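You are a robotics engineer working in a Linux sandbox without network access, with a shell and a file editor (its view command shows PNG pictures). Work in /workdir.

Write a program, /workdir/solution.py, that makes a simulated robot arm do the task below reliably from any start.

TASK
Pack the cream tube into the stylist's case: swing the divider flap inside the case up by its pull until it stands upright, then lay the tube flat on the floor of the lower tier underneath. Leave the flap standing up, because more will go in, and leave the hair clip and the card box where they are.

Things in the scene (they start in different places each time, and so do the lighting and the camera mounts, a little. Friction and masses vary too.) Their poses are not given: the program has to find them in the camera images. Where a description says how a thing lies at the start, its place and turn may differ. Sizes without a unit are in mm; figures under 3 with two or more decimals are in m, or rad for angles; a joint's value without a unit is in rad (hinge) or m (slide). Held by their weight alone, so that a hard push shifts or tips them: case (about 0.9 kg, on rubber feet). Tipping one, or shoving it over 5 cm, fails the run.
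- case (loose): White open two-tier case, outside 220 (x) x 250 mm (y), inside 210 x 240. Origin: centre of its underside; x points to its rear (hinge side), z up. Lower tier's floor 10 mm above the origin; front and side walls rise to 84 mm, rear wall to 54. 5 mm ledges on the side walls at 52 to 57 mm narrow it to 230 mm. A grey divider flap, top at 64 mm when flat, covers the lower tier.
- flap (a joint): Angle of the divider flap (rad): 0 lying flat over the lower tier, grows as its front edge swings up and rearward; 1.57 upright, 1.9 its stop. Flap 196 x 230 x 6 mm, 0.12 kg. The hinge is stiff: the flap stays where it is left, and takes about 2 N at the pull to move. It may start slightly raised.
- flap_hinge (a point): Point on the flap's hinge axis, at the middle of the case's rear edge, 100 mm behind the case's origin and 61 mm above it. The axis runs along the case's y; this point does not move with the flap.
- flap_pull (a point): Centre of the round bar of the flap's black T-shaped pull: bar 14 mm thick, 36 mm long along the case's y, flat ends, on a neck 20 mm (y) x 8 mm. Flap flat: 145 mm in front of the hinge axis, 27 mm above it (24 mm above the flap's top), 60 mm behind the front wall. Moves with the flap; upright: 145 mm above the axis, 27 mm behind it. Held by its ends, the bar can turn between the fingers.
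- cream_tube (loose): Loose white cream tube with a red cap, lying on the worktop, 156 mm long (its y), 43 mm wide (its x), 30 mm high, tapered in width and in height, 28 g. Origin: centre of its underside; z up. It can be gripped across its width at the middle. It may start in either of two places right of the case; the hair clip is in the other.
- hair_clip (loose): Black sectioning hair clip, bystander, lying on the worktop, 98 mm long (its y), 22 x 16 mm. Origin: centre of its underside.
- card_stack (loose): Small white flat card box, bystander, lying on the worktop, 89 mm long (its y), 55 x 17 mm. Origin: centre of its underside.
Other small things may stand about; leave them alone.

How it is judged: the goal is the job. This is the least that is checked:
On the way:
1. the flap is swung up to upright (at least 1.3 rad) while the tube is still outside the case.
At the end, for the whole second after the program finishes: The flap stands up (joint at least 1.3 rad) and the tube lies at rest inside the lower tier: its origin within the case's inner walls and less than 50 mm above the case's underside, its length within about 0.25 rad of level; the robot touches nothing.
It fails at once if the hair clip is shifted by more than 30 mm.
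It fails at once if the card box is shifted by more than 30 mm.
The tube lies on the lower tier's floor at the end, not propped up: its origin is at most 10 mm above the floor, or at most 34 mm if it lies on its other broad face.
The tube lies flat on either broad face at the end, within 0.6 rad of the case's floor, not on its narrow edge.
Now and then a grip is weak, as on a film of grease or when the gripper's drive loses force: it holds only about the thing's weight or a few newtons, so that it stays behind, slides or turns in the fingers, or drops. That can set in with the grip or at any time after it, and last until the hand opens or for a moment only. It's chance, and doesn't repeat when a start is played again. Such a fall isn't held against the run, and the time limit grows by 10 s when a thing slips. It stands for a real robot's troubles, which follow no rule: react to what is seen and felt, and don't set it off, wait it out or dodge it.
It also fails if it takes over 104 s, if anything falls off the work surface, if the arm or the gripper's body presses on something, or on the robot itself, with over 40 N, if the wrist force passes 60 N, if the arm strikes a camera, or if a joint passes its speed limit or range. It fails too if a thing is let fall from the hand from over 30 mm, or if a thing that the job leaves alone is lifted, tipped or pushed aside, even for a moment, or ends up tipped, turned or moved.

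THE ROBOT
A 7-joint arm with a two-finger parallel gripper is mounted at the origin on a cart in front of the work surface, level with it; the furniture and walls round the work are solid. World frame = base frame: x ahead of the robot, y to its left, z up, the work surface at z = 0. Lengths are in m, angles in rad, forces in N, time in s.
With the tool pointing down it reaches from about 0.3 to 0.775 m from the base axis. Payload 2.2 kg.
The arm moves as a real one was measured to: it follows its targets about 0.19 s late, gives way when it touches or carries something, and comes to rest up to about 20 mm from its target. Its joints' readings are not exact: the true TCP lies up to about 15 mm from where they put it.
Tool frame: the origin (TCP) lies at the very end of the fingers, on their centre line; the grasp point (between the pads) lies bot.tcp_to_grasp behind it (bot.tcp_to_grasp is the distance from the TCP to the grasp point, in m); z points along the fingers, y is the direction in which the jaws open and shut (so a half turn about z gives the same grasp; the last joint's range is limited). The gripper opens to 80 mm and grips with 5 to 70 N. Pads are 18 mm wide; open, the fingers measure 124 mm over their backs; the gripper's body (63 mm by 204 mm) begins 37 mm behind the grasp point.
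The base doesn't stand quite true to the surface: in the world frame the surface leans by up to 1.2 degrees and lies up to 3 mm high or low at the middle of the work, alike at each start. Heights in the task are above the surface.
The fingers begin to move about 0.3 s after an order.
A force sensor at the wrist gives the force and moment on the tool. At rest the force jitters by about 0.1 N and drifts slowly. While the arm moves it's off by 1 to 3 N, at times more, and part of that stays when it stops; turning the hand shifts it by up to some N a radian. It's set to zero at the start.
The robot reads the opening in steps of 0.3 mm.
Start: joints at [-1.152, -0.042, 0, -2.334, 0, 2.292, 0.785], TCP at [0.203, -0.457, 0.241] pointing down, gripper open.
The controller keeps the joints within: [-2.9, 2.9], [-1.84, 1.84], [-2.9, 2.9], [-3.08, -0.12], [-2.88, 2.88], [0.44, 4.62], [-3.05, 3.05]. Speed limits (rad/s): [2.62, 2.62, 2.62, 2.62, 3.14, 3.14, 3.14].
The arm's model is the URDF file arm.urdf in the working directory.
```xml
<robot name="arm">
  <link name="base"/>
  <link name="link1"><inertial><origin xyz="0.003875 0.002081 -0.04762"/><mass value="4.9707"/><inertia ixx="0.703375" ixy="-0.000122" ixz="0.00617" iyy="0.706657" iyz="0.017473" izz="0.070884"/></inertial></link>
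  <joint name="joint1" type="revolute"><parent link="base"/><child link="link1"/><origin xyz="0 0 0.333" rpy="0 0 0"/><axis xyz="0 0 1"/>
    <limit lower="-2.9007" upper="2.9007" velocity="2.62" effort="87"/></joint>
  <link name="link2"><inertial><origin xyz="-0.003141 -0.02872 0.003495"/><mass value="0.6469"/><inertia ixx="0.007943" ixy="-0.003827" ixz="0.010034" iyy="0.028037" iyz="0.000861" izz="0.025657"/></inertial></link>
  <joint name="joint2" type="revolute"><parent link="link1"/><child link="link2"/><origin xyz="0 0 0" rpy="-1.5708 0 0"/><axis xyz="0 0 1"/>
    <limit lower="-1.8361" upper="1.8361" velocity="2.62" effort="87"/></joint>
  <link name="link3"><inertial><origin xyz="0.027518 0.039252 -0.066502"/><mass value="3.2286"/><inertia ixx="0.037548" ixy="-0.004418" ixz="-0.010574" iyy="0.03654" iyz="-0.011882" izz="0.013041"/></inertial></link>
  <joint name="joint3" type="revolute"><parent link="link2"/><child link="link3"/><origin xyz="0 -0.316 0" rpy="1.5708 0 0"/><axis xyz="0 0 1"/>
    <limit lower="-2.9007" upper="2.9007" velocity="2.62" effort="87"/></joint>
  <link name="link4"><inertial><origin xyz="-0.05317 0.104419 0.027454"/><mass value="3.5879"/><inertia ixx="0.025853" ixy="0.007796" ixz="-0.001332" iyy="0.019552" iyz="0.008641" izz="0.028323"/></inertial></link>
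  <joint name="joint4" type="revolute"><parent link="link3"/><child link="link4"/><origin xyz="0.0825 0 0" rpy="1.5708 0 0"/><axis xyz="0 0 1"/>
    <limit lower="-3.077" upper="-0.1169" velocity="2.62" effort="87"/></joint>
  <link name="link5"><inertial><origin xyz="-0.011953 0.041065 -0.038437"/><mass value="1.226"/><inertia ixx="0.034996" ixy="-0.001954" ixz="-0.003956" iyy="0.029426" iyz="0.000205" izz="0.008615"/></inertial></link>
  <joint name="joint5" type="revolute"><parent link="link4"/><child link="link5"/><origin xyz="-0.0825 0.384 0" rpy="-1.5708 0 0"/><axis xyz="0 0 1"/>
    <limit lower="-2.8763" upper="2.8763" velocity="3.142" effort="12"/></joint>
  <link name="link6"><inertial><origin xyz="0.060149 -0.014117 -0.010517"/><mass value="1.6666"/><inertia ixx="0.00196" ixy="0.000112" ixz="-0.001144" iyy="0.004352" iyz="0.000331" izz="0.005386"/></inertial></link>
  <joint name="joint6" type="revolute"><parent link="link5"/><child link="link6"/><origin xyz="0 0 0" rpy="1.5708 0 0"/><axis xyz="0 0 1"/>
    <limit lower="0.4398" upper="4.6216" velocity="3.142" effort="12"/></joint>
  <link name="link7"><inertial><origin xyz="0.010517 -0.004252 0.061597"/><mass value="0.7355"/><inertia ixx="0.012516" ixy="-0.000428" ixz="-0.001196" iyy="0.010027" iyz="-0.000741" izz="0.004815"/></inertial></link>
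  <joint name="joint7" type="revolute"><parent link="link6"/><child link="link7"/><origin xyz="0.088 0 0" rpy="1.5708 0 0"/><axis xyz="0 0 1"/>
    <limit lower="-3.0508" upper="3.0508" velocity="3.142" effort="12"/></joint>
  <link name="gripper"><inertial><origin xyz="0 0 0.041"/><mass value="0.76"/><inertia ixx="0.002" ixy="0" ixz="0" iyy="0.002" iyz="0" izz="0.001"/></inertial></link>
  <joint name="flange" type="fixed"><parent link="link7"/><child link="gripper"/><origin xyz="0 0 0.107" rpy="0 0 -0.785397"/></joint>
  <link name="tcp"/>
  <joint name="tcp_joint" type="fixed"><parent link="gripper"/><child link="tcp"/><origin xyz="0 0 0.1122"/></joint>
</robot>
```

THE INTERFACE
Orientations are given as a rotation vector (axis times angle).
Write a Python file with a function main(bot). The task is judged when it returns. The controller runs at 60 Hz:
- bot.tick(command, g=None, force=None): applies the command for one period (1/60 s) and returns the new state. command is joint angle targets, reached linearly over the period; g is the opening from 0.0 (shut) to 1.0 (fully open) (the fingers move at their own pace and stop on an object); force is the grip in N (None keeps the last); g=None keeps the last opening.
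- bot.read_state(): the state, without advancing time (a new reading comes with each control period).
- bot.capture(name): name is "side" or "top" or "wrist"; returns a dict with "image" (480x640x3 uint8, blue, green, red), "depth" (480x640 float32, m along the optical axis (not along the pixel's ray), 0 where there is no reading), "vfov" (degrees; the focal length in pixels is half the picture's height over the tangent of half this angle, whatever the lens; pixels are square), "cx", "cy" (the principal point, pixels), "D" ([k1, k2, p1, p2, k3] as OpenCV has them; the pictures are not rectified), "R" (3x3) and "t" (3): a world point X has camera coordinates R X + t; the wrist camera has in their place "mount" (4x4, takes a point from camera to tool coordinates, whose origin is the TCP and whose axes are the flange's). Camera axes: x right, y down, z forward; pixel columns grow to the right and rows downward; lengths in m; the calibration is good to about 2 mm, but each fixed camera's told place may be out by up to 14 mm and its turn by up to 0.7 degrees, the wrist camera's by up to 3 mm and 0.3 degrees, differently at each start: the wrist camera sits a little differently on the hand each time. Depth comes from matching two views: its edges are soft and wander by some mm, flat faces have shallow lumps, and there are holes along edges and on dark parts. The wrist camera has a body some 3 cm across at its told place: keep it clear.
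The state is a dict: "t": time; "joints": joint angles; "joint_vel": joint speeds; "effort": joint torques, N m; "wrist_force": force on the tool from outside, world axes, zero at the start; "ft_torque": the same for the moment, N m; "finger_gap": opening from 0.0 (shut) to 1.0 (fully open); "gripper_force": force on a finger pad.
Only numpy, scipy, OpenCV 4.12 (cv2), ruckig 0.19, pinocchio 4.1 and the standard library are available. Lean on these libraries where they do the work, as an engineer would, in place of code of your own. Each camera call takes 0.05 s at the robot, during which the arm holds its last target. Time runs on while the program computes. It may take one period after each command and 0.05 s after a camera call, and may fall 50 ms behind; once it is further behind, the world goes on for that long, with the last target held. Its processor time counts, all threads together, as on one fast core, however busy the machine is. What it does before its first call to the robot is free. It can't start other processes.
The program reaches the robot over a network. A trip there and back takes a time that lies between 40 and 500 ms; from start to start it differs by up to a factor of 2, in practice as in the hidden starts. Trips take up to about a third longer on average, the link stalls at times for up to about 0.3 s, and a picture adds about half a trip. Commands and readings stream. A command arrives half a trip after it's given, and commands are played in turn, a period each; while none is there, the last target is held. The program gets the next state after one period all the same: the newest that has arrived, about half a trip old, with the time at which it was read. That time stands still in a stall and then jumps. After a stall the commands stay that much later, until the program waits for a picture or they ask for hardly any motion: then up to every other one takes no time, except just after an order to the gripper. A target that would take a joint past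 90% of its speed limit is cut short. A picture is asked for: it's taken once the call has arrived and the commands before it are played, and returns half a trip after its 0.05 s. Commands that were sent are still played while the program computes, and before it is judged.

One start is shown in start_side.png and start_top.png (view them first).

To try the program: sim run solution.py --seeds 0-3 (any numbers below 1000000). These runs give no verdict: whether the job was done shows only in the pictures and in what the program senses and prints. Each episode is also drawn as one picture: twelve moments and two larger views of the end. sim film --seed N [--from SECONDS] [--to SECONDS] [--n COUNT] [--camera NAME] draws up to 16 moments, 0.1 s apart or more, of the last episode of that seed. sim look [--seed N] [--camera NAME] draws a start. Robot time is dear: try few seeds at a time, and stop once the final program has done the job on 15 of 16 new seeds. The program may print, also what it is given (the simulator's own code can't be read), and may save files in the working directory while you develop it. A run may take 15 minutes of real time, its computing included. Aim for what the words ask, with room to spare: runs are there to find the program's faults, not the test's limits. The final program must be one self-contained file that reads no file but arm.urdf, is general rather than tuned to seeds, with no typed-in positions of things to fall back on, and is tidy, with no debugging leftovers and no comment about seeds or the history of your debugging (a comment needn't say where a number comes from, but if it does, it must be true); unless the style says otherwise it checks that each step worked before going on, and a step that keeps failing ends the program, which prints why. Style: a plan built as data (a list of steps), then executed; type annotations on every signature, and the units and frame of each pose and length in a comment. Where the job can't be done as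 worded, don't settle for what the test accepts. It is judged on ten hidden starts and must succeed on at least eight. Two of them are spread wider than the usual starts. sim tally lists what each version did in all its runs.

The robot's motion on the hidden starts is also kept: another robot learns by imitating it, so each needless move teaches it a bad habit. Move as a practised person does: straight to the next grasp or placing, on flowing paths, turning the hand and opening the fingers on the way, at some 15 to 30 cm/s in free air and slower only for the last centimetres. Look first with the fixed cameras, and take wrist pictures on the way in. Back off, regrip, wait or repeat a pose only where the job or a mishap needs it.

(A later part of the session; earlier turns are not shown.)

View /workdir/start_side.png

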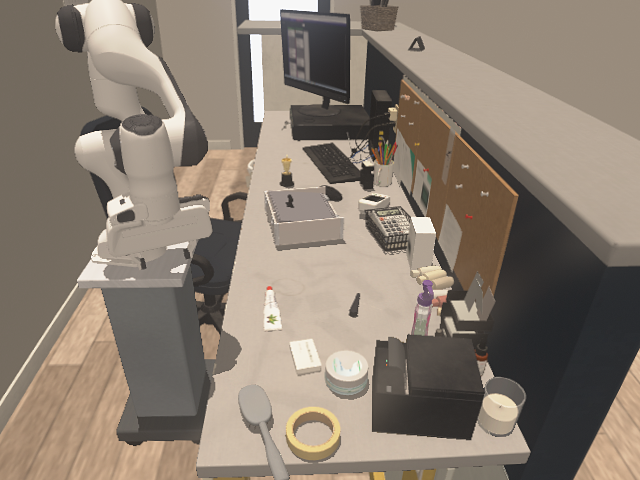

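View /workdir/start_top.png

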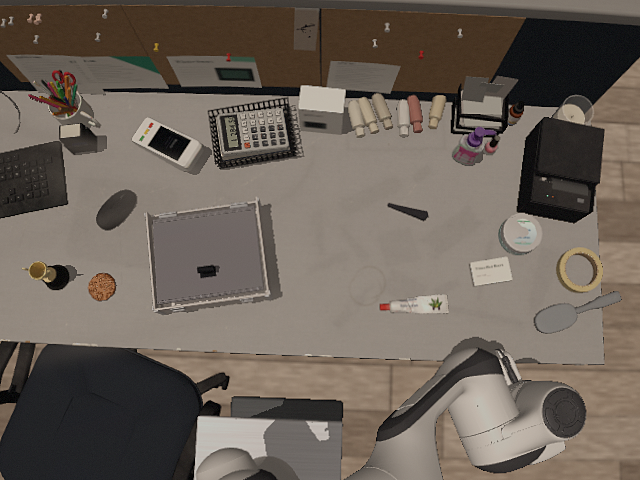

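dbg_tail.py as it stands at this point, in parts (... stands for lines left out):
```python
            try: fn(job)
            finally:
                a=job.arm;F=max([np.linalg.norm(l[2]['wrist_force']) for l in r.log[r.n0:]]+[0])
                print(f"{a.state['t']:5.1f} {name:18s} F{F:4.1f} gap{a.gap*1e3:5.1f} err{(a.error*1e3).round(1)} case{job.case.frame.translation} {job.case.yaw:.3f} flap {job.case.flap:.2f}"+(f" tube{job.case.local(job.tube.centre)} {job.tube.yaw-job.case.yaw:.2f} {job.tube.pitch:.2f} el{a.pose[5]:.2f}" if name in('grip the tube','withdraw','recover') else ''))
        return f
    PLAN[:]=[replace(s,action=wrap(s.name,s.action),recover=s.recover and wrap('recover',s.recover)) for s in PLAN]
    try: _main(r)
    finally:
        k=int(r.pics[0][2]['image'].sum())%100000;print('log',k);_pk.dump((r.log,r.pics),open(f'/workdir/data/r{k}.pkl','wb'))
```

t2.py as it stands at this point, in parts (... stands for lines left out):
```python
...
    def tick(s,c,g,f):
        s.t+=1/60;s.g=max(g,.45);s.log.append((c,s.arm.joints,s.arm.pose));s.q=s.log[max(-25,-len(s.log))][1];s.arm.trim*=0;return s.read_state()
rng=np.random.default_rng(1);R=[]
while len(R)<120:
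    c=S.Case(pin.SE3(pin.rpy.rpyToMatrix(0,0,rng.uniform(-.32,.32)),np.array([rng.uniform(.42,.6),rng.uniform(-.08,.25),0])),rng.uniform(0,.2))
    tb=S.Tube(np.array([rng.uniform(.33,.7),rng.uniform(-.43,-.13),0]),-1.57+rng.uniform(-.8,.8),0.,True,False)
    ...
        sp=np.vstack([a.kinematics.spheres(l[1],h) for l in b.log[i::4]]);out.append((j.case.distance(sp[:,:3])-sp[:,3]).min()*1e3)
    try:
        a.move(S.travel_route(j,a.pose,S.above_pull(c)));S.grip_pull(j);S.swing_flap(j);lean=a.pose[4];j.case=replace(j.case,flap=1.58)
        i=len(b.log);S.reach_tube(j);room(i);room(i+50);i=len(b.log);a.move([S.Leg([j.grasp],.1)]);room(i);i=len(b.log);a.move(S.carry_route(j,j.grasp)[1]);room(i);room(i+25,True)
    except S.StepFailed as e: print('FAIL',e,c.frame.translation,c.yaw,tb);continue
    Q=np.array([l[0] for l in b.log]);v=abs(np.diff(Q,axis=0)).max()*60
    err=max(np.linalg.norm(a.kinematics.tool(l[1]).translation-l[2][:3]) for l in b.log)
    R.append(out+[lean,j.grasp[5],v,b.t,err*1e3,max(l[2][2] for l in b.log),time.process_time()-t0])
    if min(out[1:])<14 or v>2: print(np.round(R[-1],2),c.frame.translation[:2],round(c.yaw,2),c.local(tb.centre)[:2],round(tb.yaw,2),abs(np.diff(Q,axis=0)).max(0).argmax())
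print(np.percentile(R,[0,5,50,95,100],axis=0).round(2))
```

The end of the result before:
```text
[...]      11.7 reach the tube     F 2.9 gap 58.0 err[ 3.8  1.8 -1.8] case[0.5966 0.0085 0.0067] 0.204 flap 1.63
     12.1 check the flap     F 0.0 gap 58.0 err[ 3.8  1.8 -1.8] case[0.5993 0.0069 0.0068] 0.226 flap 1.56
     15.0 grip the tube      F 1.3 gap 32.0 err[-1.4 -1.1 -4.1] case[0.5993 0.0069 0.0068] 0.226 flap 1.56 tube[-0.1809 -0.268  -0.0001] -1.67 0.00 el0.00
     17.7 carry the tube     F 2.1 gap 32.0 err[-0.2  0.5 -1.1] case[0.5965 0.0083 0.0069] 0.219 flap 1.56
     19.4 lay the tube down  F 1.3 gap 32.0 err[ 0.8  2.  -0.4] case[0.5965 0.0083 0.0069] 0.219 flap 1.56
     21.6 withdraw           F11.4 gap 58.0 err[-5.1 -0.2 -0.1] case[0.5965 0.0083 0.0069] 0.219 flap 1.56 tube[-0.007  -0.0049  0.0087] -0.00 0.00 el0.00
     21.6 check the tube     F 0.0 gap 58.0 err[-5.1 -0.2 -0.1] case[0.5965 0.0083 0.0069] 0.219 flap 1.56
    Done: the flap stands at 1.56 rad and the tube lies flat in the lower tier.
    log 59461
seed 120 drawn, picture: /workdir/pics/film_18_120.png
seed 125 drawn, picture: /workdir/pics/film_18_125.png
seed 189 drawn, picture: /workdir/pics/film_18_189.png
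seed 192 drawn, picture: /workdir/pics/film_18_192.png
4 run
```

```bash
cd /workdir; python3 pl.py 93939; sed -n '1,/^rng/p' t2.py > t3.py; cat >> t3.py <<'E'
for cp,cy,tp,ty in (((.4929,.013),.125,(.169,-.232,-.0086),-1.63),((.4929,.082),-.055,(.1074,-.2207,-.008),-.82)):
    b=Fake();a=b.arm=S.Arm(b);j=S.Job(a,a.pose);j.case=S.Case(pin.SE3(pin.rpy.rpyToMatrix(0,0,cy),np.r_[cp,0]),1.55)
    for e in (0,-.3,-.45,-.6,-.75,-.9):
        p=j.case.pose(tp)+[0,0,.003,ty,0,e];q=a.kinematics.solve(p,a.joints);sp=a.kinematics.spheres(q,False);d=j.case.distance(sp[:,:3])-sp[:,3]
        print(e,q.round(2),d.min().round(3),d.argmin(),d[:5].min().round(3),S.carry_route(j,p)[0],S.clearance(j,p+.085*S.UP,[S.Leg([p],1)]))
E
python3 t3.py; cat > fs.py <<'E'
from u import *
import sys
for k in sys.argv[1:]:
    log,pics=pickle.load(open(f'data/r{k}.pkl','rb'));i=[n for n,l in enumerate(log) if l[5].startswith('swing')]
    F=np.array([l[2]['wrist_force'] for l in log[i[0]:i[0]+160]]).reshape(-1,10,3).mean(1);print(k);print(F.T.round(1))
E
python3 fs.py 63826 93939 2002 97058 59461
```

View /workdir/m.png

View /workdir/pics/film_18_189.png

```text
0 [-0.28  0.98  0.   -1.42 -0.    2.4   2.01] -0.035 24 0.095 -0.019326241320892883 -0.03455053509207381
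-0.3 [-0.58  1.03  0.38 -1.4  -0.46  2.34  2.25] -0.032 24 0.095 -0.01868882531392587 -0.03368298827708232
-0.45 [-0.73  1.11  0.59 -1.38 -0.71  2.27  2.36] -0.022 24 0.095 -0.012875684851978458 -0.024896439129890098
-0.6 [-0.88  1.24  0.84 -1.36 -1.    2.15  2.47] -0.011 24 0.095 -0.004760859607174345 -0.014099903690612453
-0.75 [-1.03  1.48  1.19 -1.33 -1.38  1.92  2.55] -0.002 24 0.095 0.005703290827712877 -0.0033467122349636336
-0.9 [-1.18  1.9   1.66 -1.36 -1.92  1.55  2.58] 0.041 24 0.137 0.023261356917940033 -inf
0 [-0.24  0.71 -0.   -1.96 -0.    2.67  1.42] 0.003 24 0.062 0.013388666177207915 0.0022675041478398897
-0.3 [-0.54  0.74  0.28 -1.94 -0.4   2.63  1.68] 0.031 24 0.062 0.02324680685209981 0.024808880832650294
-0.45 [-0.69  0.79  0.43 -1.93 -0.59  2.58  1.81] 0.042 5 0.062 0.02324680846481704 0.035400737219136995
-0.6 [-0.84  0.85  0.59 -1.91 -0.79  2.51  1.92] 0.042 5 0.062 0.023246810593560797 0.042389522033549065
-0.75 [-0.99  0.95  0.76 -1.88 -0.99  2.4   2.02] 0.042 5 0.062 0.02324681324535023 0.04238949993408013
-0.9 [-1.14  1.11  0.95 -1.86 -1.21  2.25  2.1 ] 0.042 5 0.062 0.023246816429933544 0.04238946292075285
63826
[[-1.1 -1.1 -0.6 -1.2 -2.4 -3.4 -1.6 -1.2 -1.9 -2.3 -2.6 -2.8 -3.  -2.4 -2.7 -2.5]
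 [ 0.5  0.4  0.3 -0.7 -1.3 -1.8 -1.7 -1.5 -1.9 -1.2 -1.3 -0.6 -0.3 -0.3 -0.7 -0.5]
 [ 0.   0.1 -1.  -2.5 -3.1 -2.4 -3.  -3.  -3.3 -3.3 -3.3 -2.9 -1.9  1.   0.3 -0.3]]
93939
[[-0.6 -0.5  0.1 -0.2 -1.9 -0.3  0.1 -0.6 -1.2 -1.6 -2.3 -1.9 -2.3 -2.5 -0.9 -0. ]
 [-0.5 -0.4 -0.4 -0.4 -0.7 -0.8 -0.4 -0.8 -1.4 -0.3 -0.1  0.2  0.  -0.  -0.1 -0.2]
 [ 0.1  0.1 -1.1 -2.8 -3.3 -4.2 -5.  -4.3 -4.4 -5.2 -4.9 -1.4 -0.8 -1.9 -0.9  0.1]]
2002
[[-0.6 -0.7 -0.6 -0.3 -0.6 -2.2 -2.2 -1.4 -0.2 -1.6 -2.4 -2.4 -2.8 -2.2 -2.1 -2.7]
 [-0.2 -0.2 -0.1 -0.5 -0.9 -0.5 -0.7 -1.3 -1.  -1.1 -1.  -0.2 -0.2  0.5  0.  -0.3]
 [ 0.1  0.1  0.2 -1.1 -3.1 -3.3 -3.1 -4.1 -4.4 -4.4 -4.2 -4.  -3.6 -1.4 -0.5 -1.4]]
97058
[[-0.3 -0.3 -0.  -0.6 -2.6 -2.6  0.2 -0.6 -1.7 -1.9 -2.2 -2.2 -1.7 -2.3 -1.3  0.1]
 [-1.7 -1.6 -1.6 -0.9 -0.7 -1.7 -1.5 -1.6 -2.1 -2.1 -1.9 -1.6 -1.2 -1.1 -0.7  0.1]
 [ 0.2  0.2 -0.6 -2.6 -3.6 -2.8 -3.8 -3.8 -3.4 -3.8 -3.3 -1.3  0.1 -0.9 -0.8  0. ]]
59461
[[-0.5 -0.5 -0.7 -0.9 -3.  -3.9 -1.7 -0.  -1.2 -1.4 -1.4 -2.2 -1.5 -1.3 -1.9 -2.4]
 [ 0.7  0.7  0.7  0.4 -0.1  0.   0.1 -0.4 -0.5 -0.6 -0.7 -0.7 -0.9 -0.5 -0.3 -0.3]
 [-0.3 -0.3 -0.4 -2.5 -2.6 -2.4 -2.6 -3.4 -2.7 -2.4 -2.9 -2.4 -1.   0.9  0.1 -0.4]]
```

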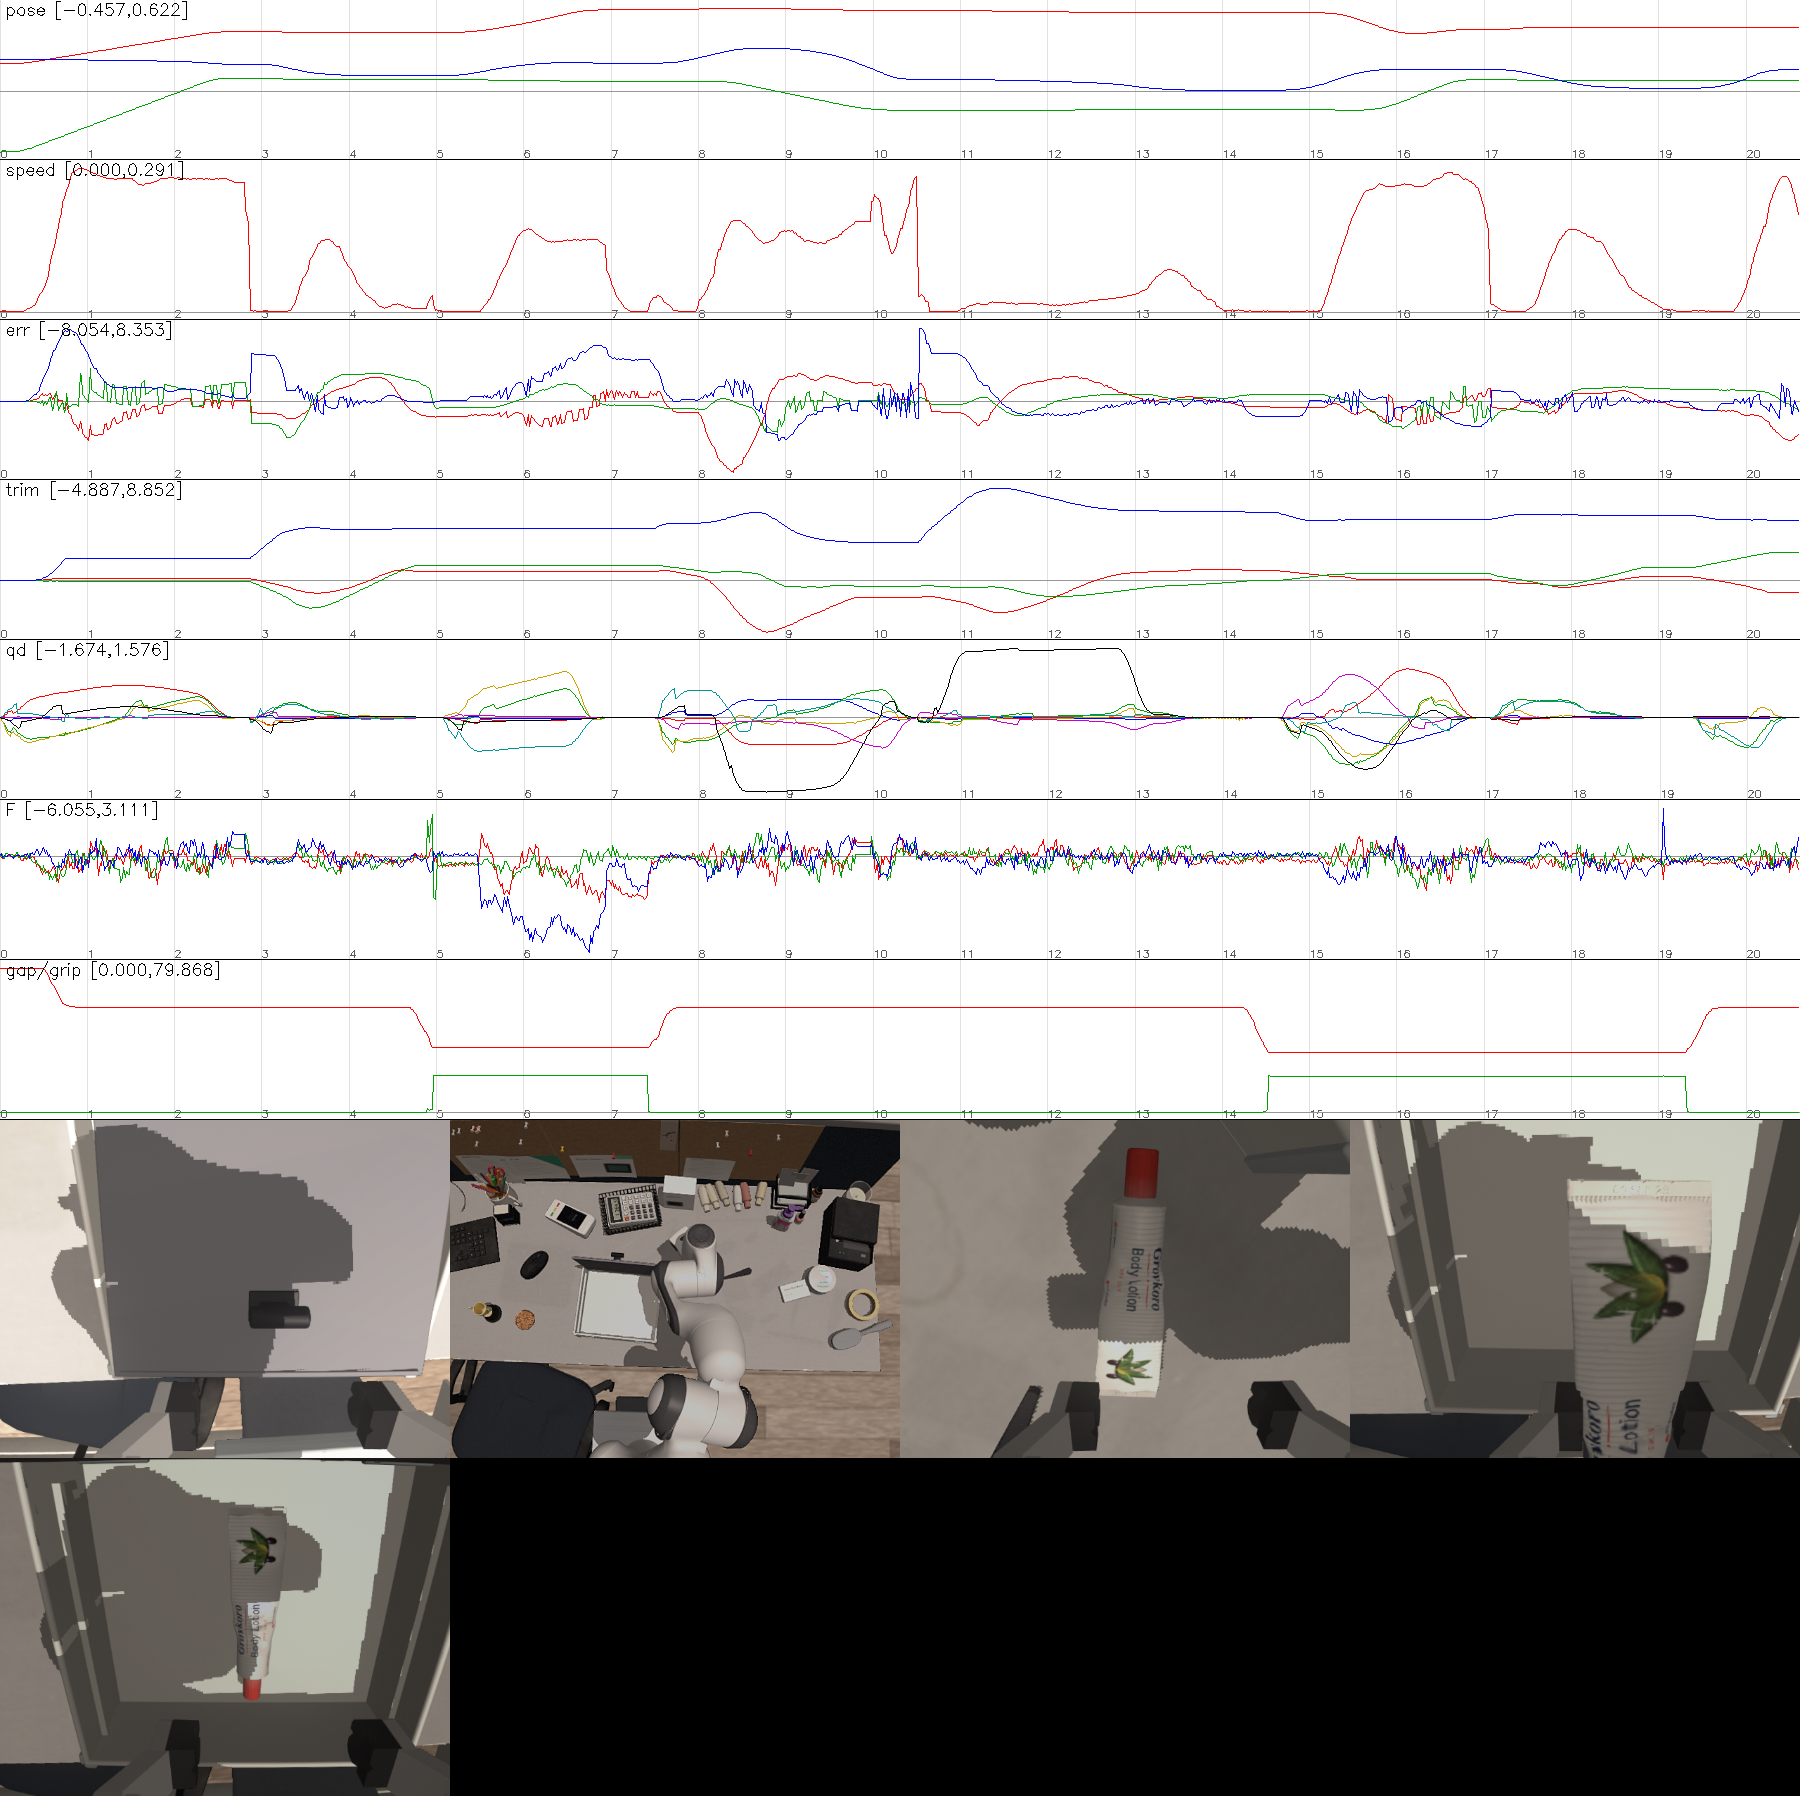

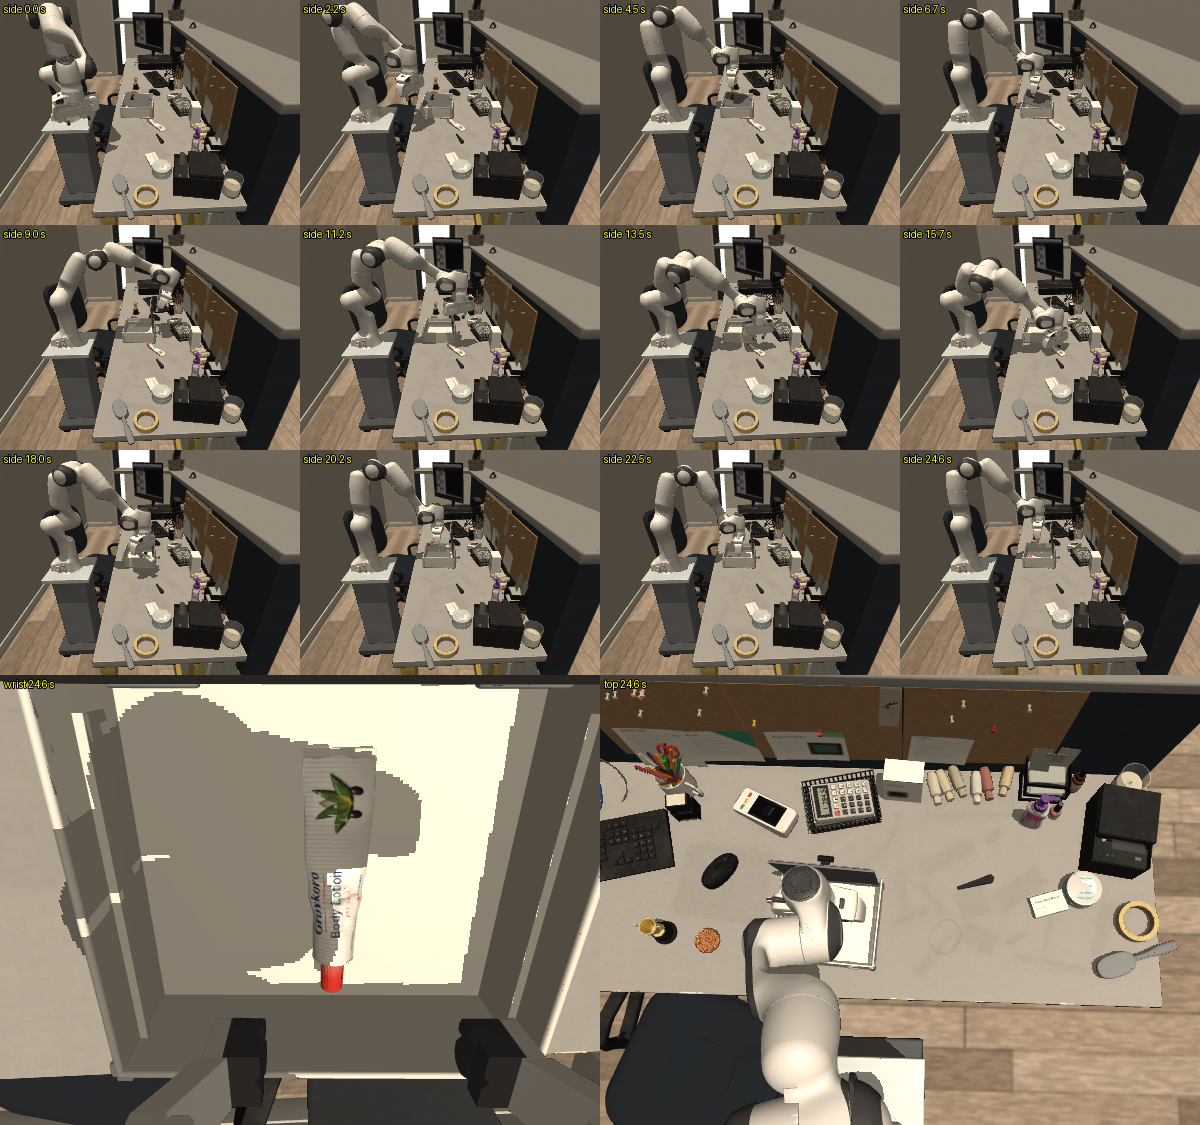

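```bash
cd /workdir; python3 - <<'E'
from ed import *
sub("from scipy.optimize import least_squares\n","from scipy.optimize import least_squares\nfrom scipy.spatial import KDTree\n")
sub("STANDING = 1.45","SWING_PRESS = 0.009  # m; the targets sink this far inside the pull's arc, which keeps the case on its feet\nSTANDING = 1.45")
sub("per_leg, window = 40, np.hanning(31)","per_leg, window = 40, np.hanning(39)")
sub("np.arange(-13 * DT, times[-1] + 15 * DT, DT)","np.arange(-16 * DT, times[-1] + 17 * DT, DT)")
sub("    LAG = 0.11","    EXTRA_WEIGHT = 2.5  # N at the flange, under which the arm sags\n    LAG = 0.11")
sub("        return np.linalg.solve(spring, damper @ speeds + self.FRICTION * senses) - self.LAG * speeds","        torques = damper @ speeds + self.FRICTION * senses + self.EXTRA_WEIGHT * jacobian[2]\n        return np.linalg.solve(spring, torques) - self.LAG * speeds")
sub("1.3 * DT * np.clip","0.7 * DT * np.clip")
sub("(red > 45)","(red > 30)");sub("(red > 50)","(red > 40)")
sub('''def fit_tube(''','''def find_clutter(view: View, case: Case) -> Array:
    """Points (m, world frame) on the things about the case that are tall enough to be in the hand's way."""
    tall = view.valid & (case.local(view.points)[..., 2] > 0.04) & (view.points[..., 2] < 0.2)  # m
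    steady = cv2.morphologyEx(view.points[..., 2], cv2.MORPH_GRADIENT, np.ones((3, 3))) < 0.05
    points = view.points[cv2.morphologyEx((tall & steady).astype(np.uint8), cv2.MORPH_OPEN, np.ones((4, 4))) > 0]
    return thin(points[case.distance(points) > 0.025], 8000)


def fit_tube(''')
sub('''@dataclass
class Job:''','''@dataclass(frozen=True)
class Grasp:
    """A way to grip the tube across its width."""
    turn: float  # rad: 0 with the camera over the tail, pi with it over the cap
    elbow: float  # rad, as in a Pose
    lean: float  # rad, as in a Pose, but from square to the tube
    skew: float = 0.0  # rad about the vertical, from square to the tube
    shift: float = 0.0  # m along the tube toward its tail

    def pose(self, tube: Tube) -> Pose:
        """The pose at which the fingers shut on the tube."""
        axes = pin.rpy.rpyToMatrix(0.0, -tube.pitch, tube.yaw)
        yaw = EASY_YAW + np.angle(np.exp(1j * (tube.yaw + self.turn + self.skew - EASY_YAW)))
        return np.r_[tube.centre + axes @ [self.shift - GRIP_SHIFT, 0.0, GRIP_HEIGHT + 0.008 * self.lean],
                     yaw, self.lean - tube.pitch * np.cos(self.turn), self.elbow]


@dataclass
class Job:''')
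sub("HOVER = 0.085","EASY_YAW = -1.0  # rad, world frame: the middle of the hand's yaws at the tube\nHOVER = 0.085")
sub('''    grasp: Pose = field(init=False)  # on the tube
    lay: Pose = field(init=False)  # at which the tube lies on the case's floor
''','''    clutter: KDTree = field(init=False)  # of points; m, world frame as the top camera has it
    grasp: Grasp = field(init=False)
    grip_height: float = field(init=False)  # m, of the TCP above the held tube's underside
    held_end: Array = field(init=False)  # of the held tube, on the camera's side; m, tool frame
''')
sub('''    flap_seen_up: bool = False
''','''    flap_seen_up: bool = False

    @property
    def top_error(self) -> Array:
        """How far the top camera misplaces things, going by the wrist camera (m, world frame)."""
        return self.case_from_top.frame.translation - self.case.frame.translation
''')
sub("between robot and case along a route; -inf if the arm can't follow it","of the robot from case and clutter along a route; -inf if it is out of reach")
sub("    return float((job.case.distance(spheres[:, :3]) - spheres[:, 3]).min())","""    from_clutter, _ = job.clutter.query(spheres[:, :3] + job.top_error, distance_upper_bound=0.1)
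    return float((np.minimum(job.case.distance(spheres[:, :3]), from_clutter) - spheres[:, 3]).min())""")
sub("ROOM = 0.022  # m, wanted between the robot and the case on free paths","ROOM = 0.022  # m, clearance wanted on free paths\nNO_ROOM = -0.008  # m, clearance at which a path is refused; the spheres that stand for the robot are oversize")
sub('''    if room < 0:
        raise StepFailed("there is no''','''    if room < NO_ROOM:
        raise StepFailed("there is no''')
between("    x, y, z = job.case.local(grasp[:3])","def pull_pose",'''    x, y, z = job.case.local(grasp[:3])
    high = grasp + max(CARRY_Z + 0.02 - z, 0.12) * UP
    over = job.case.pose([-0.028, 0.0, CARRY_Z])

    def through(lift: float, gate_xy: tuple[float, float]) -> tuple[float, Route]:  # m, case frame
        lifted, gate = grasp + lift * UP, job.case.pose([*gate_xy, CARRY_Z + 0.01])
        gate[YAW:] = 0.7 * grasp[YAW:] + 0.3 * over[YAW:]
        curve = Leg([high, gate, over], FAST)
        return clearance(job, lifted, [curve], holding=True), [Leg([lifted], MEDIUM), curve]

    gates = (min(x / 2, -0.03), y / 2), (-0.06, 0.7 * y), (-0.09, y), (-0.13, 1.3 * y)
    return roomiest(through(lift, gate) for gate in gates for lift in (0.04, 0.1))


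def choose_grasp(job: Job) -> Grasp:
    """A grasp on the tube that keeps the arm clear of the case and the upright flap.

    Square on the middle is preferred. For a tube behind the flap the elbow swings out and the hand
    leans away. The other grasps are for a tube that has fallen close to a wall or onto it.
    """
    def rated(grasp: Grasp) -> tuple[float, Grasp]:
        pose = grasp.pose(job.tube)
        room = clearance(job, pose + HOVER * UP, [Leg([pose], SLOW)])
        return (min(room, carry_route(job, pose)[0]) if room > NO_ROOM else room), grasp

    turns = (0.0, np.pi) if np.cos(job.tube.yaw - EASY_YAW) > -0.1 else (np.pi, 0.0)
    postures = (0, 0), (-0.3, 0), (-0.55, 0), (-0.3, 0.15), (0, 0.3), (-0.3, 0.3), (-0.5, 0.3), (0, 0.42)
    best = roomiest(rated(Grasp(turns[0], elbow, lean)) for elbow, lean in postures)
    if best[0] < ROOM / 4:
        others = product((0.0, 0.3, -0.3), (0.0, 0.018, -0.012), turns, (0.0, -0.4))
        best = roomiest(chain([best], (rated(Grasp(turn, elbow, 0.0, skew, shift))
                                       for skew, shift, turn, elbow in others)))
    if best[0] < NO_ROOM:
        raise StepFailed("the tube lies where the hand has no room to grip it")
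    return best[1]


''')
sub("from itertools import product","from itertools import chain, product")
sub("tube.centre + job.case.frame.translation - job.case_from_top.frame.translation","tube.centre - job.top_error")
sub('The tube in a top view, corrected by what the wrist camera has shown of the top camera\'s error.','The tube in a top view, corrected for that camera\'s error.')
sub("    job.tube = tube_from_top(job, view)\n","    job.tube = tube_from_top(job, view)\n    job.clutter = KDTree(find_clutter(view, job.case))\n")
between("def pull_pose","def above_pull",'''def pull_pose(case: Case, angle: float, last_lean: float, press: float = 0.0) -> Pose:
    """The grasp on the ends of the pull's bar at a flap angle (rad).

    `last_lean` is the lean (rad) at the end of the swing; `press` moves the grasp toward the hinge (m).
    """
    lean = last_lean * angle / SWING_TO
    bar = transform(flap_frame(angle), BAR * (1 - press / np.linalg.norm(BAR)))
    return case.pose(bar - BAR_DEPTH * np.array([np.sin(lean), 0.0, np.cos(lean)]), lean)


''')
sub("    arc = np.array([pull_pose(job.case, angle, lean) for angle in angles])","    presses = SWING_PRESS * np.minimum((angles - job.case.flap) / 0.9, 1.0)\n    arc = np.array([pull_pose(job.case, angle, lean, press) for angle, press in zip(angles, presses)])")
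sub('''choose_grasp(job, elbows=(0.0, -0.3, -0.6, -0.9))
    goal = job.grasp + HOVER * UP''','''choose_grasp(job)
    goal = job.grasp.pose(job.tube) + HOVER * UP''')
between("    job.tube = tube\n    job.grasp = grasp","def withdraw",'''    job.tube = tube
    grasp = job.grasp.pose(tube)
    if abs(grasp[YAW] - arm.pose[YAW]) > 0.5:
        raise StepFailed("the tube lies otherwise than expected")
    arm.move([Leg([grasp + 0.06 * UP, grasp + 0.018 * UP], MEDIUM), Leg([grasp], SLOW)])
    if not 0.012 < arm.grip() < 0.047:
        raise StepFailed(f"the fingers shut to {arm.gap * 1000:.0f} mm, not on the tube")
    job.grip_height = GRIP_HEIGHT + arm.tool.translation[2] - grasp[2]


def carry_tube(job: Job) -> None:
    arm = job.arm
    arm.move(carry_route(job, arm.pose)[1], holding="tube")
    view = arm.look("wrist")
    job.case = replace(fit_case(view, job.case), flap=job.case.flap)
    if arm.gap < 0.008:
        raise StepFailed("the tube slipped out of the fingers")
    job.held_end = held_tube_end(view, arm.tool, job.case)


def lay_tube(job: Job) -> None:
    """Lower the tube with equal room before the front wall and the flap. The floor levels it if it hangs askew."""
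    rearward = np.hypot(job.held_end[0], job.held_end[2])  # m of tube behind the TCP
    droop = TUBE_LENGTH / 2 * abs(job.held_end[2]) / rearward  # m, of its lower end
    foremost = FRONT_WALL_X + TUBE_LENGTH - rearward  # limits of the TCP's x; m, case frame
    rearmost = UPRIGHT_FLAP_X - max(rearward, CAMERA_REACH)
    height = FLOOR_Z + job.grip_height + min(droop / 2, 0.008)
    lay = job.case.pose([min((foremost + rearmost) / 2, rearmost - 0.004), 0.0, height])
    job.arm.move([Leg([lay + 0.12 * UP, lay + 0.1 * UP], MEDIUM), Leg([lay + (0.015 + droop) * UP], MEDIUM),
                  Leg([lay], SLOW)], holding="tube")


''')
sub('''case: Case) -> Array | None:
    """The end of the held tube on the camera's side (m, tool frame), if it is in view."""''','''case: Case) -> Array:
    """The end of the held tube on the camera's side (m, tool frame)."""''')
sub('''    if len(on_tube) < 200:
        return None''','''    if len(on_tube) < 200:  # it has swung up against the hand, out of view
        return TUBE_LENGTH / 2 * np.array([0.7, 0.0, -0.7])''')
sub("a.move([S.Leg([j.grasp],.1)])","a.move([S.Leg([j.grasp.pose(tb)],.1)])",'t2.py');sub("S.carry_route(j,j.grasp)","S.carry_route(j,a.pose)",'t2.py');sub("j.grasp[5]","j.grasp.elbow,j.grasp.lean",'t2.py')
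sub("j.case=c;","j.case=j.case_from_top=c;j.clutter=CL;",'t2.py');sub("rng=np","v=S.fixed_view(L(0)['top']);CL=S.KDTree(S.find_clutter(v,S.find_case(v)));CL=S.KDTree(CL.data[CL.data[:,1]<.3])\nrng=np",'t2.py');sub("len(R)<120","len(R)<300",'t2.py')
sub("el{a.pose[5]:.2f}","el{a.pose[5]:.2f} ln{a.pose[4]:.2f}",'dbg_tail.py');sub("else ''))","else f' end{getattr(job,\"held_end\",0)}' if name[:5]=='carry' else ''))",'dbg_tail.py')
E
OMP_NUM_THREADS=1 OPENBLAS_NUM_THREADS=1 python3 t2.py && cat solution.py dbg_tail.py > dbg.py && sim run dbg.py --seeds 189,120,151,106 | tee o.txt; python3 fs.py $(awk '/ log /{print $2}' o.txt)
```

```text
[ 4.   21.17 30.51 22.35 22.43  0.42 -0.4   0.    2.32 13.38  0.02  0.28  0.3 ] [0.4284 0.1016] -0.16 [ 0.2739 -0.2183] -1.19 6
[[  3.99  18.9   19.29  17.45  16.57   0.15  -0.55   0.     0.83  12.15   0.02   0.28   0.08]
 [  3.99  21.65  32.04  21.3   20.76   0.21  -0.3    0.     0.92  12.38   0.02   0.28   0.08]
 [  4.    28.4  126.39  28.65  28.65   0.42   0.     0.     1.2   13.52   0.03   0.29   0.09]
 [  4.    29.04 285.25  28.69  28.69   0.42   0.     0.     1.44  15.     0.03   0.31   0.11]
 [  4.    29.17 364.59  28.78  28.75   0.42   0.     0.42   2.32  15.88   0.03   0.31   0.3 ]]
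seed 189: ran (23.18 s, 0.62 s of it while the program computed)
  peaks (forces smoothed over 0.04 s; joint_speed as a share of its limit): {'wrist_N': 4.27, 'joint_speed': 0.43}
  printed:
      0.2 survey             F 0.0 gap 79.9 err[0. 0. 0.] case[0.4777 0.0941 0.0003] -0.072 flap 0.19
      3.8 reach the pull     F 2.0 gap 58.0 err[-0.4  0.1 -0.5] case[0.4788 0.0817 0.0094] -0.070 flap 0.19
      6.2 grip the pull      F 4.5 gap 35.6 err[1.3 0.1 0.5] case[0.4788 0.0817 0.0094] -0.070 flap 0.19
      8.1 swing the flap up  F 5.7 gap 35.6 err[-0.2  4.2 -3.1] case[0.4788 0.0817 0.0094] -0.070 flap 1.63
     11.3 reach the tube     F 3.5 gap 58.0 err[ 1.2 -0.1 -1.1] case[0.4788 0.0817 0.0094] -0.070 flap 1.63
     11.8 check the flap     F 0.0 gap 58.0 err[ 1.2 -0.1 -1.1] case[0.4802 0.0795 0.0096] -0.059 flap 1.55
     14.7 grip the tube      F 1.4 gap 33.2 err[ 0.2  0.1 -2.6] case[0.4802 0.0795 0.0096] -0.059 flap 1.55 tube[ 0.1165 -0.2229 -0.0067] -0.80 0.00 el0.00 ln0.42
     17.5 carry the tube     F 2.5 gap 33.2 err[ 2.2 -0.1 -1.3] case[0.479  0.0795 0.0095] -0.068 flap 1.55 end[ 0.0765 -0.0031 -0.027 ]
     19.6 lay the tube down  F 2.0 gap 32.9 err[-1.4 -0.4  0.1] case[0.479  0.0795 0.0095] -0.068 flap 1.55
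     21.7 withdraw           F 2.4 gap 58.0 err[-3.5 -0.2 -0.3] case[0.479  0.0795 0.0095] -0.068 flap 1.55 tube[-0.007  -0.0031  0.0098] -0.02 0.00 el0.00 ln0.00
     21.7 check the tube     F 0.0 gap 58.0 err[-3.5 -0.2 -0.3] case[0.479  0.0795 0.0095] -0.068 flap 1.55
    Done: the flap stands at 1.55 rad and the tube lies flat in the lower tier.
    log 93939
seed 120: ran (31.82 s, 0.87 s of it while the program computed)
  peaks (forces smoothed over 0.04 s; joint_speed as a share of its limit): {'wrist_N': 17.55, 'joint_speed': 0.38}
  printed:
      0.2 survey             F 0.0 gap 79.9 err[0. 0. 0.] case[ 0.4815  0.0002 -0.0014] 0.103 flap 0.14
      3.4 reach the pull     F 1.7 gap 58.0 err[-1.  -0.7 -1.2] case[0.4911 0.0105 0.0054] 0.106 flap 0.14
      5.8 grip the pull      F 4.1 gap 35.6 err[0.1 0.6 0.4] case[0.4911 0.0105 0.0054] 0.106 flap 0.14
      7.7 swing the flap up  F 5.1 gap 35.6 err[-1.5  4.  -4.4] case[0.4911 0.0105 0.0054] 0.106 flap 1.63
     11.2 reach the tube     F 4.5 gap 58.0 err[ 4.4  3.3 -2. ] case[0.4911 0.0105 0.0054] 0.106 flap 1.63
     11.5 check the flap     F 0.0 gap 58.0 err[ 4.4  3.3 -2. ] case[0.4919 0.0099 0.0053] 0.110 flap 1.54
     14.9 grip the tube      F43.6 gap  0.6 err[ -8.2   2.9 -26.9] case[0.4919 0.0099 0.0053] 0.110 flap 1.54 tube[ 0.1734 -0.2226 -0.0094] -1.63 0.00 el-0.50 ln0.30
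    14.9 s: 'grip the tube' failed: the fingers shut to 1 mm, not on the tube
     17.2 recover            F16.8 gap 58.0 err[ 4.4 -3.9  1.1] case[0.4919 0.0099 0.0053] 0.110 flap 1.54 tube[ 0.1735 -0.2272 -0.0102] -1.63 0.00 el-0.50 ln0.00
     18.3 reach the tube     F 1.0 gap 58.0 err[ 5.8 -0.9  1.3] case[0.4919 0.0099 0.0053] 0.110 flap 1.54
     20.4 grip the tube      F46.8 gap 58.0 err[ -8.5   2.2 -15.3] case[0.4919 0.0099 0.0053] 0.110 flap 1.54 tube[ 0.1741 -0.2268 -0.0079] -1.62 0.00 el-0.50 ln0.30
    20.4 s: 'grip the tube' failed: the hand met resistance
     22.0 recover            F15.3 gap 58.0 err[-0.4 -2.1  0.3] case[0.4919 0.0099 0.0053] 0.110 flap 1.54 tube[ 0.174  -0.2272 -0.0096] -1.62 0.00 el-0.50 ln0.00
     23.1 reach the tube     F 1.3 gap 58.0 err[ 2.3  0.9 -0.1] case[0.4919 0.0099 0.0053] 0.110 flap 1.54
     25.3 grip the tube      F61.9 gap 58.0 err[ -8.8   1.2 -15.7] case[0.4919 0.0099 0.0053] 0.110 flap 1.54 tube[ 0.1745 -0.2229 -0.0082] -1.63 0.00 el-0.50 ln0.30
    25.3 s: 'grip the tube' failed: the hand met resistance
     26.9 recover            F15.3 gap 58.0 err[-1.2 -2.1 -0.4] case[0.4919 0.0099 0.0053] 0.110 flap 1.54 tube[ 0.1734 -0.2267 -0.0103] -1.62 0.00 el-0.50 ln0.00
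     28.0 reach the tube     F 1.0 gap 58.0 err[ 2.3 -2.9  0.2] case[0.4919 0.0099 0.0053] 0.110 flap 1.54
     30.3 grip the tube      F15.6 gap 58.0 err[ -8.7   1.3 -15.4] case[0.4919 0.0099 0.0053] 0.110 flap 1.54 tube[ 0.1746 -0.2236 -0.0086] -1.64 0.00 el-0.50 ln0.30
    Gave up: 'grip the tube' failed 4 times: the hand met resistance
    log 97058
seed 151: ran (24.47 s, 0.53 s of it while the program computed)
  peaks (forces smoothed over 0.04 s; joint_speed as a share of its limit): {'wrist_N': 6.08, 'joint_speed': 0.34}
  printed:
      0.3 survey             F 0.0 gap 79.9 err[0. 0. 0.] case[0.4622 0.0185 0.0084] 0.118 flap 0.09
      3.5 reach the pull     F 1.9 gap 58.0 err[-1.  -0.4 -1.3] case[0.4788 0.0078 0.0084] 0.115 flap 0.09
      6.0 grip the pull      F 4.5 gap 35.6 err[-0.4  0.7  0.6] case[0.4788 0.0078 0.0084] 0.115 flap 0.09
      8.0 swing the flap up  F 6.7 gap 35.6 err[-0.5  4.3 -4.4] case[0.4788 0.0078 0.0084] 0.115 flap 1.63
     12.2 reach the tube     F 4.5 gap 58.0 err[ 3.3  0.7 -3.5] case[0.4788 0.0078 0.0084] 0.115 flap 1.63
     12.7 check the flap     F 0.0 gap 58.0 err[ 3.3  0.7 -3.5] case[0.4794 0.0079 0.0083] 0.116 flap 1.53
     15.7 grip the tube      F 1.4 gap 31.7 err[-0.2 -0.9 -1.9] case[0.4794 0.0079 0.0083] 0.116 flap 1.53 tube[-0.1461 -0.4356  0.0007] -2.17 0.00 el0.00 ln0.00
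     18.9 carry the tube     F 2.3 gap 31.7 err[-2.1 -0.2 -1.3] case[0.4801 0.0084 0.0086] 0.130 flap 1.53 end[ 0.0846 -0.0005  0.0002]
     20.7 lay the tube down  F 1.3 gap 31.7 err[ 0.3 -0.8  0.1] case[0.4801 0.0084 0.0086] 0.130 flap 1.53
     23.0 withdraw           F 5.9 gap 58.0 err[-3.6 -0.5 -1.1] case[0.4801 0.0084 0.0086] 0.130 flap 1.53 tube[-0.0062 -0.0006  0.0099] -0.00 0.00 el0.00 ln0.00
     23.0 check the tube     F 0.0 gap 58.0 err[-3.6 -0.5 -1.1] case[0.4801 0.0084 0.0086] 0.130 flap 1.53
    Done: the flap stands at 1.53 rad and the tube lies flat in the lower tier.
    log 75598
seed 106: ran (23.15 s, 0.48 s of it while the program computed)
  peaks (forces smoothed over 0.04 s; joint_speed as a share of its limit): {'wrist_N': 4.93, 'joint_speed': 0.36}
  printed:
      0.2 survey             F 0.0 gap 79.9 err[0. 0. 0.] case[0.4869 0.0866 0.0017] -0.250 flap 0.02
      3.9 reach the pull     F 2.4 gap 58.0 err[-1.   1.1 -2. ] case[0.4974 0.0905 0.0082] -0.245 flap 0.02
      6.2 grip the pull      F 6.1 gap 35.6 err[0.  0.2 0.4] case[0.4974 0.0905 0.0082] -0.245 flap 0.02
      8.3 swing the flap up  F 5.9 gap 35.6 err[ 1.8  3.3 -3.7] case[0.4974 0.0905 0.0082] -0.245 flap 1.63
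     11.8 reach the tube     F 3.9 gap 58.0 err[ 2.7  1.6 -0.3] case[0.4974 0.0905 0.0082] -0.245 flap 1.63
     12.1 check the flap     F 0.0 gap 58.0 err[ 2.7  1.6 -0.3] case[0.4973 0.0895 0.0084] -0.237 flap 1.54
     14.9 grip the tube      F 1.9 gap 32.3 err[-0.2  0.2 -1.9] case[0.4973 0.0895 0.0084] -0.237 flap 1.54 tube[ 0.0521 -0.2995  0.0001] -1.00 0.00 el0.00 ln0.00
     17.6 carry the tube     F 2.9 gap 32.3 err[ 1.8  0.  -2. ] case[0.4976 0.0897 0.0076] -0.238 flap 1.54 end[ 0.082  -0.0001 -0.    ]
     19.4 lay the tube down  F 1.6 gap 32.3 err[1.1 0.6 0.3] case[0.4976 0.0897 0.0076] -0.238 flap 1.54
     21.7 withdraw           F 2.0 gap 58.0 err[-4.2 -0.   0.5] case[0.4976 0.0897 0.0076] -0.238 flap 1.54 tube[-0.0082 -0.0015  0.0107] 0.00 0.00 el0.00 ln0.00
     21.7 check the tube     F 0.0 gap 58.0 err[-4.2 -0.   0.5] case[0.4976 0.0897 0.0076] -0.238 flap 1.54
    Done: the flap stands at 1.54 rad and the tube lies flat in the lower tier.
    log 93374
seed 106 drawn, picture: /workdir/pics/film_22_106.png
seed 120 drawn, picture: /workdir/pics/film_22_120.png
seed 151 drawn, picture: /workdir/pics/film_22_151.png
seed 189 drawn, picture: /workdir/pics/film_22_189.png
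4 run
93939
[[-0.9 -0.9 -1.4 -1.2 -3.2 -3.6 -2.9 -3.3 -3.4 -3.3 -2.3 -1.8 -1.7 -2.1 -0.9 -0.1]
 [ 0.6  0.5  0.4 -0.3  0.1 -0.2 -0.7 -1.2 -0.9 -1.4 -1.5 -1.4 -1.6 -1.8 -0.7 -0.1]
 [ 0.3  0.3 -0.7 -2.2 -2.8 -2.4 -1.  -0.8 -0.8 -0.6 -0.1  1.8  2.   1.2  0.2 -0.1]]
97058
[[-0.3 -0.3 -0.2 -0.4 -3.2 -3.4 -2.8 -3.  -3.3 -3.2 -2.8 -1.7 -1.2 -1.6 -1.3  0.1]
 [-1.2 -1.2 -1.3 -0.7 -1.2 -0.8 -1.1 -1.9 -2.2 -2.1 -1.8 -1.8 -1.8 -1.9 -1.6 -0. ]
 [ 0.2  0.1 -0.2 -2.4 -2.4 -2.2 -1.8 -1.2  0.2  0.2  0.4  2.2  3.6  2.7  1.8 -0. ]]
75598
[[-0.2 -0.1 -0.2 -0.3 -2.  -4.5 -3.7 -3.7 -3.3 -3.4 -2.9 -3.6 -2.8 -1.4 -1.2 -1.9]
 [ 0.8  0.8  0.8  0.6  0.6 -0.6 -0.7 -0.9 -0.7 -1.1 -1.5 -1.3 -1.5 -1.4 -1.4 -1.4]
 [ 0.4  0.4  0.4 -1.9 -2.3 -1.7 -1.5 -1.5 -1.3 -0.8  4.3  1.4  1.2  3.1  3.7  3.2]]
93374
[[-0.6 -0.6 -0.6 -1.1 -2.8 -4.7 -4.2 -2.4 -3.5 -3.6 -3.8 -3.  -1.9 -1.7 -2.4 -1.6]
 [-0.2 -0.3 -0.3 -0.2  0.4  0.3  0.6  0.6  0.3  0.   0.1  0.1  0.1 -0.2 -0.8 -0.5]
 [ 0.3  0.3 -0.2 -1.8 -2.9 -2.2 -1.2 -1.1 -0.1  0.1  0.1  0.7  2.3  3.2  2.5  1.2]]
```

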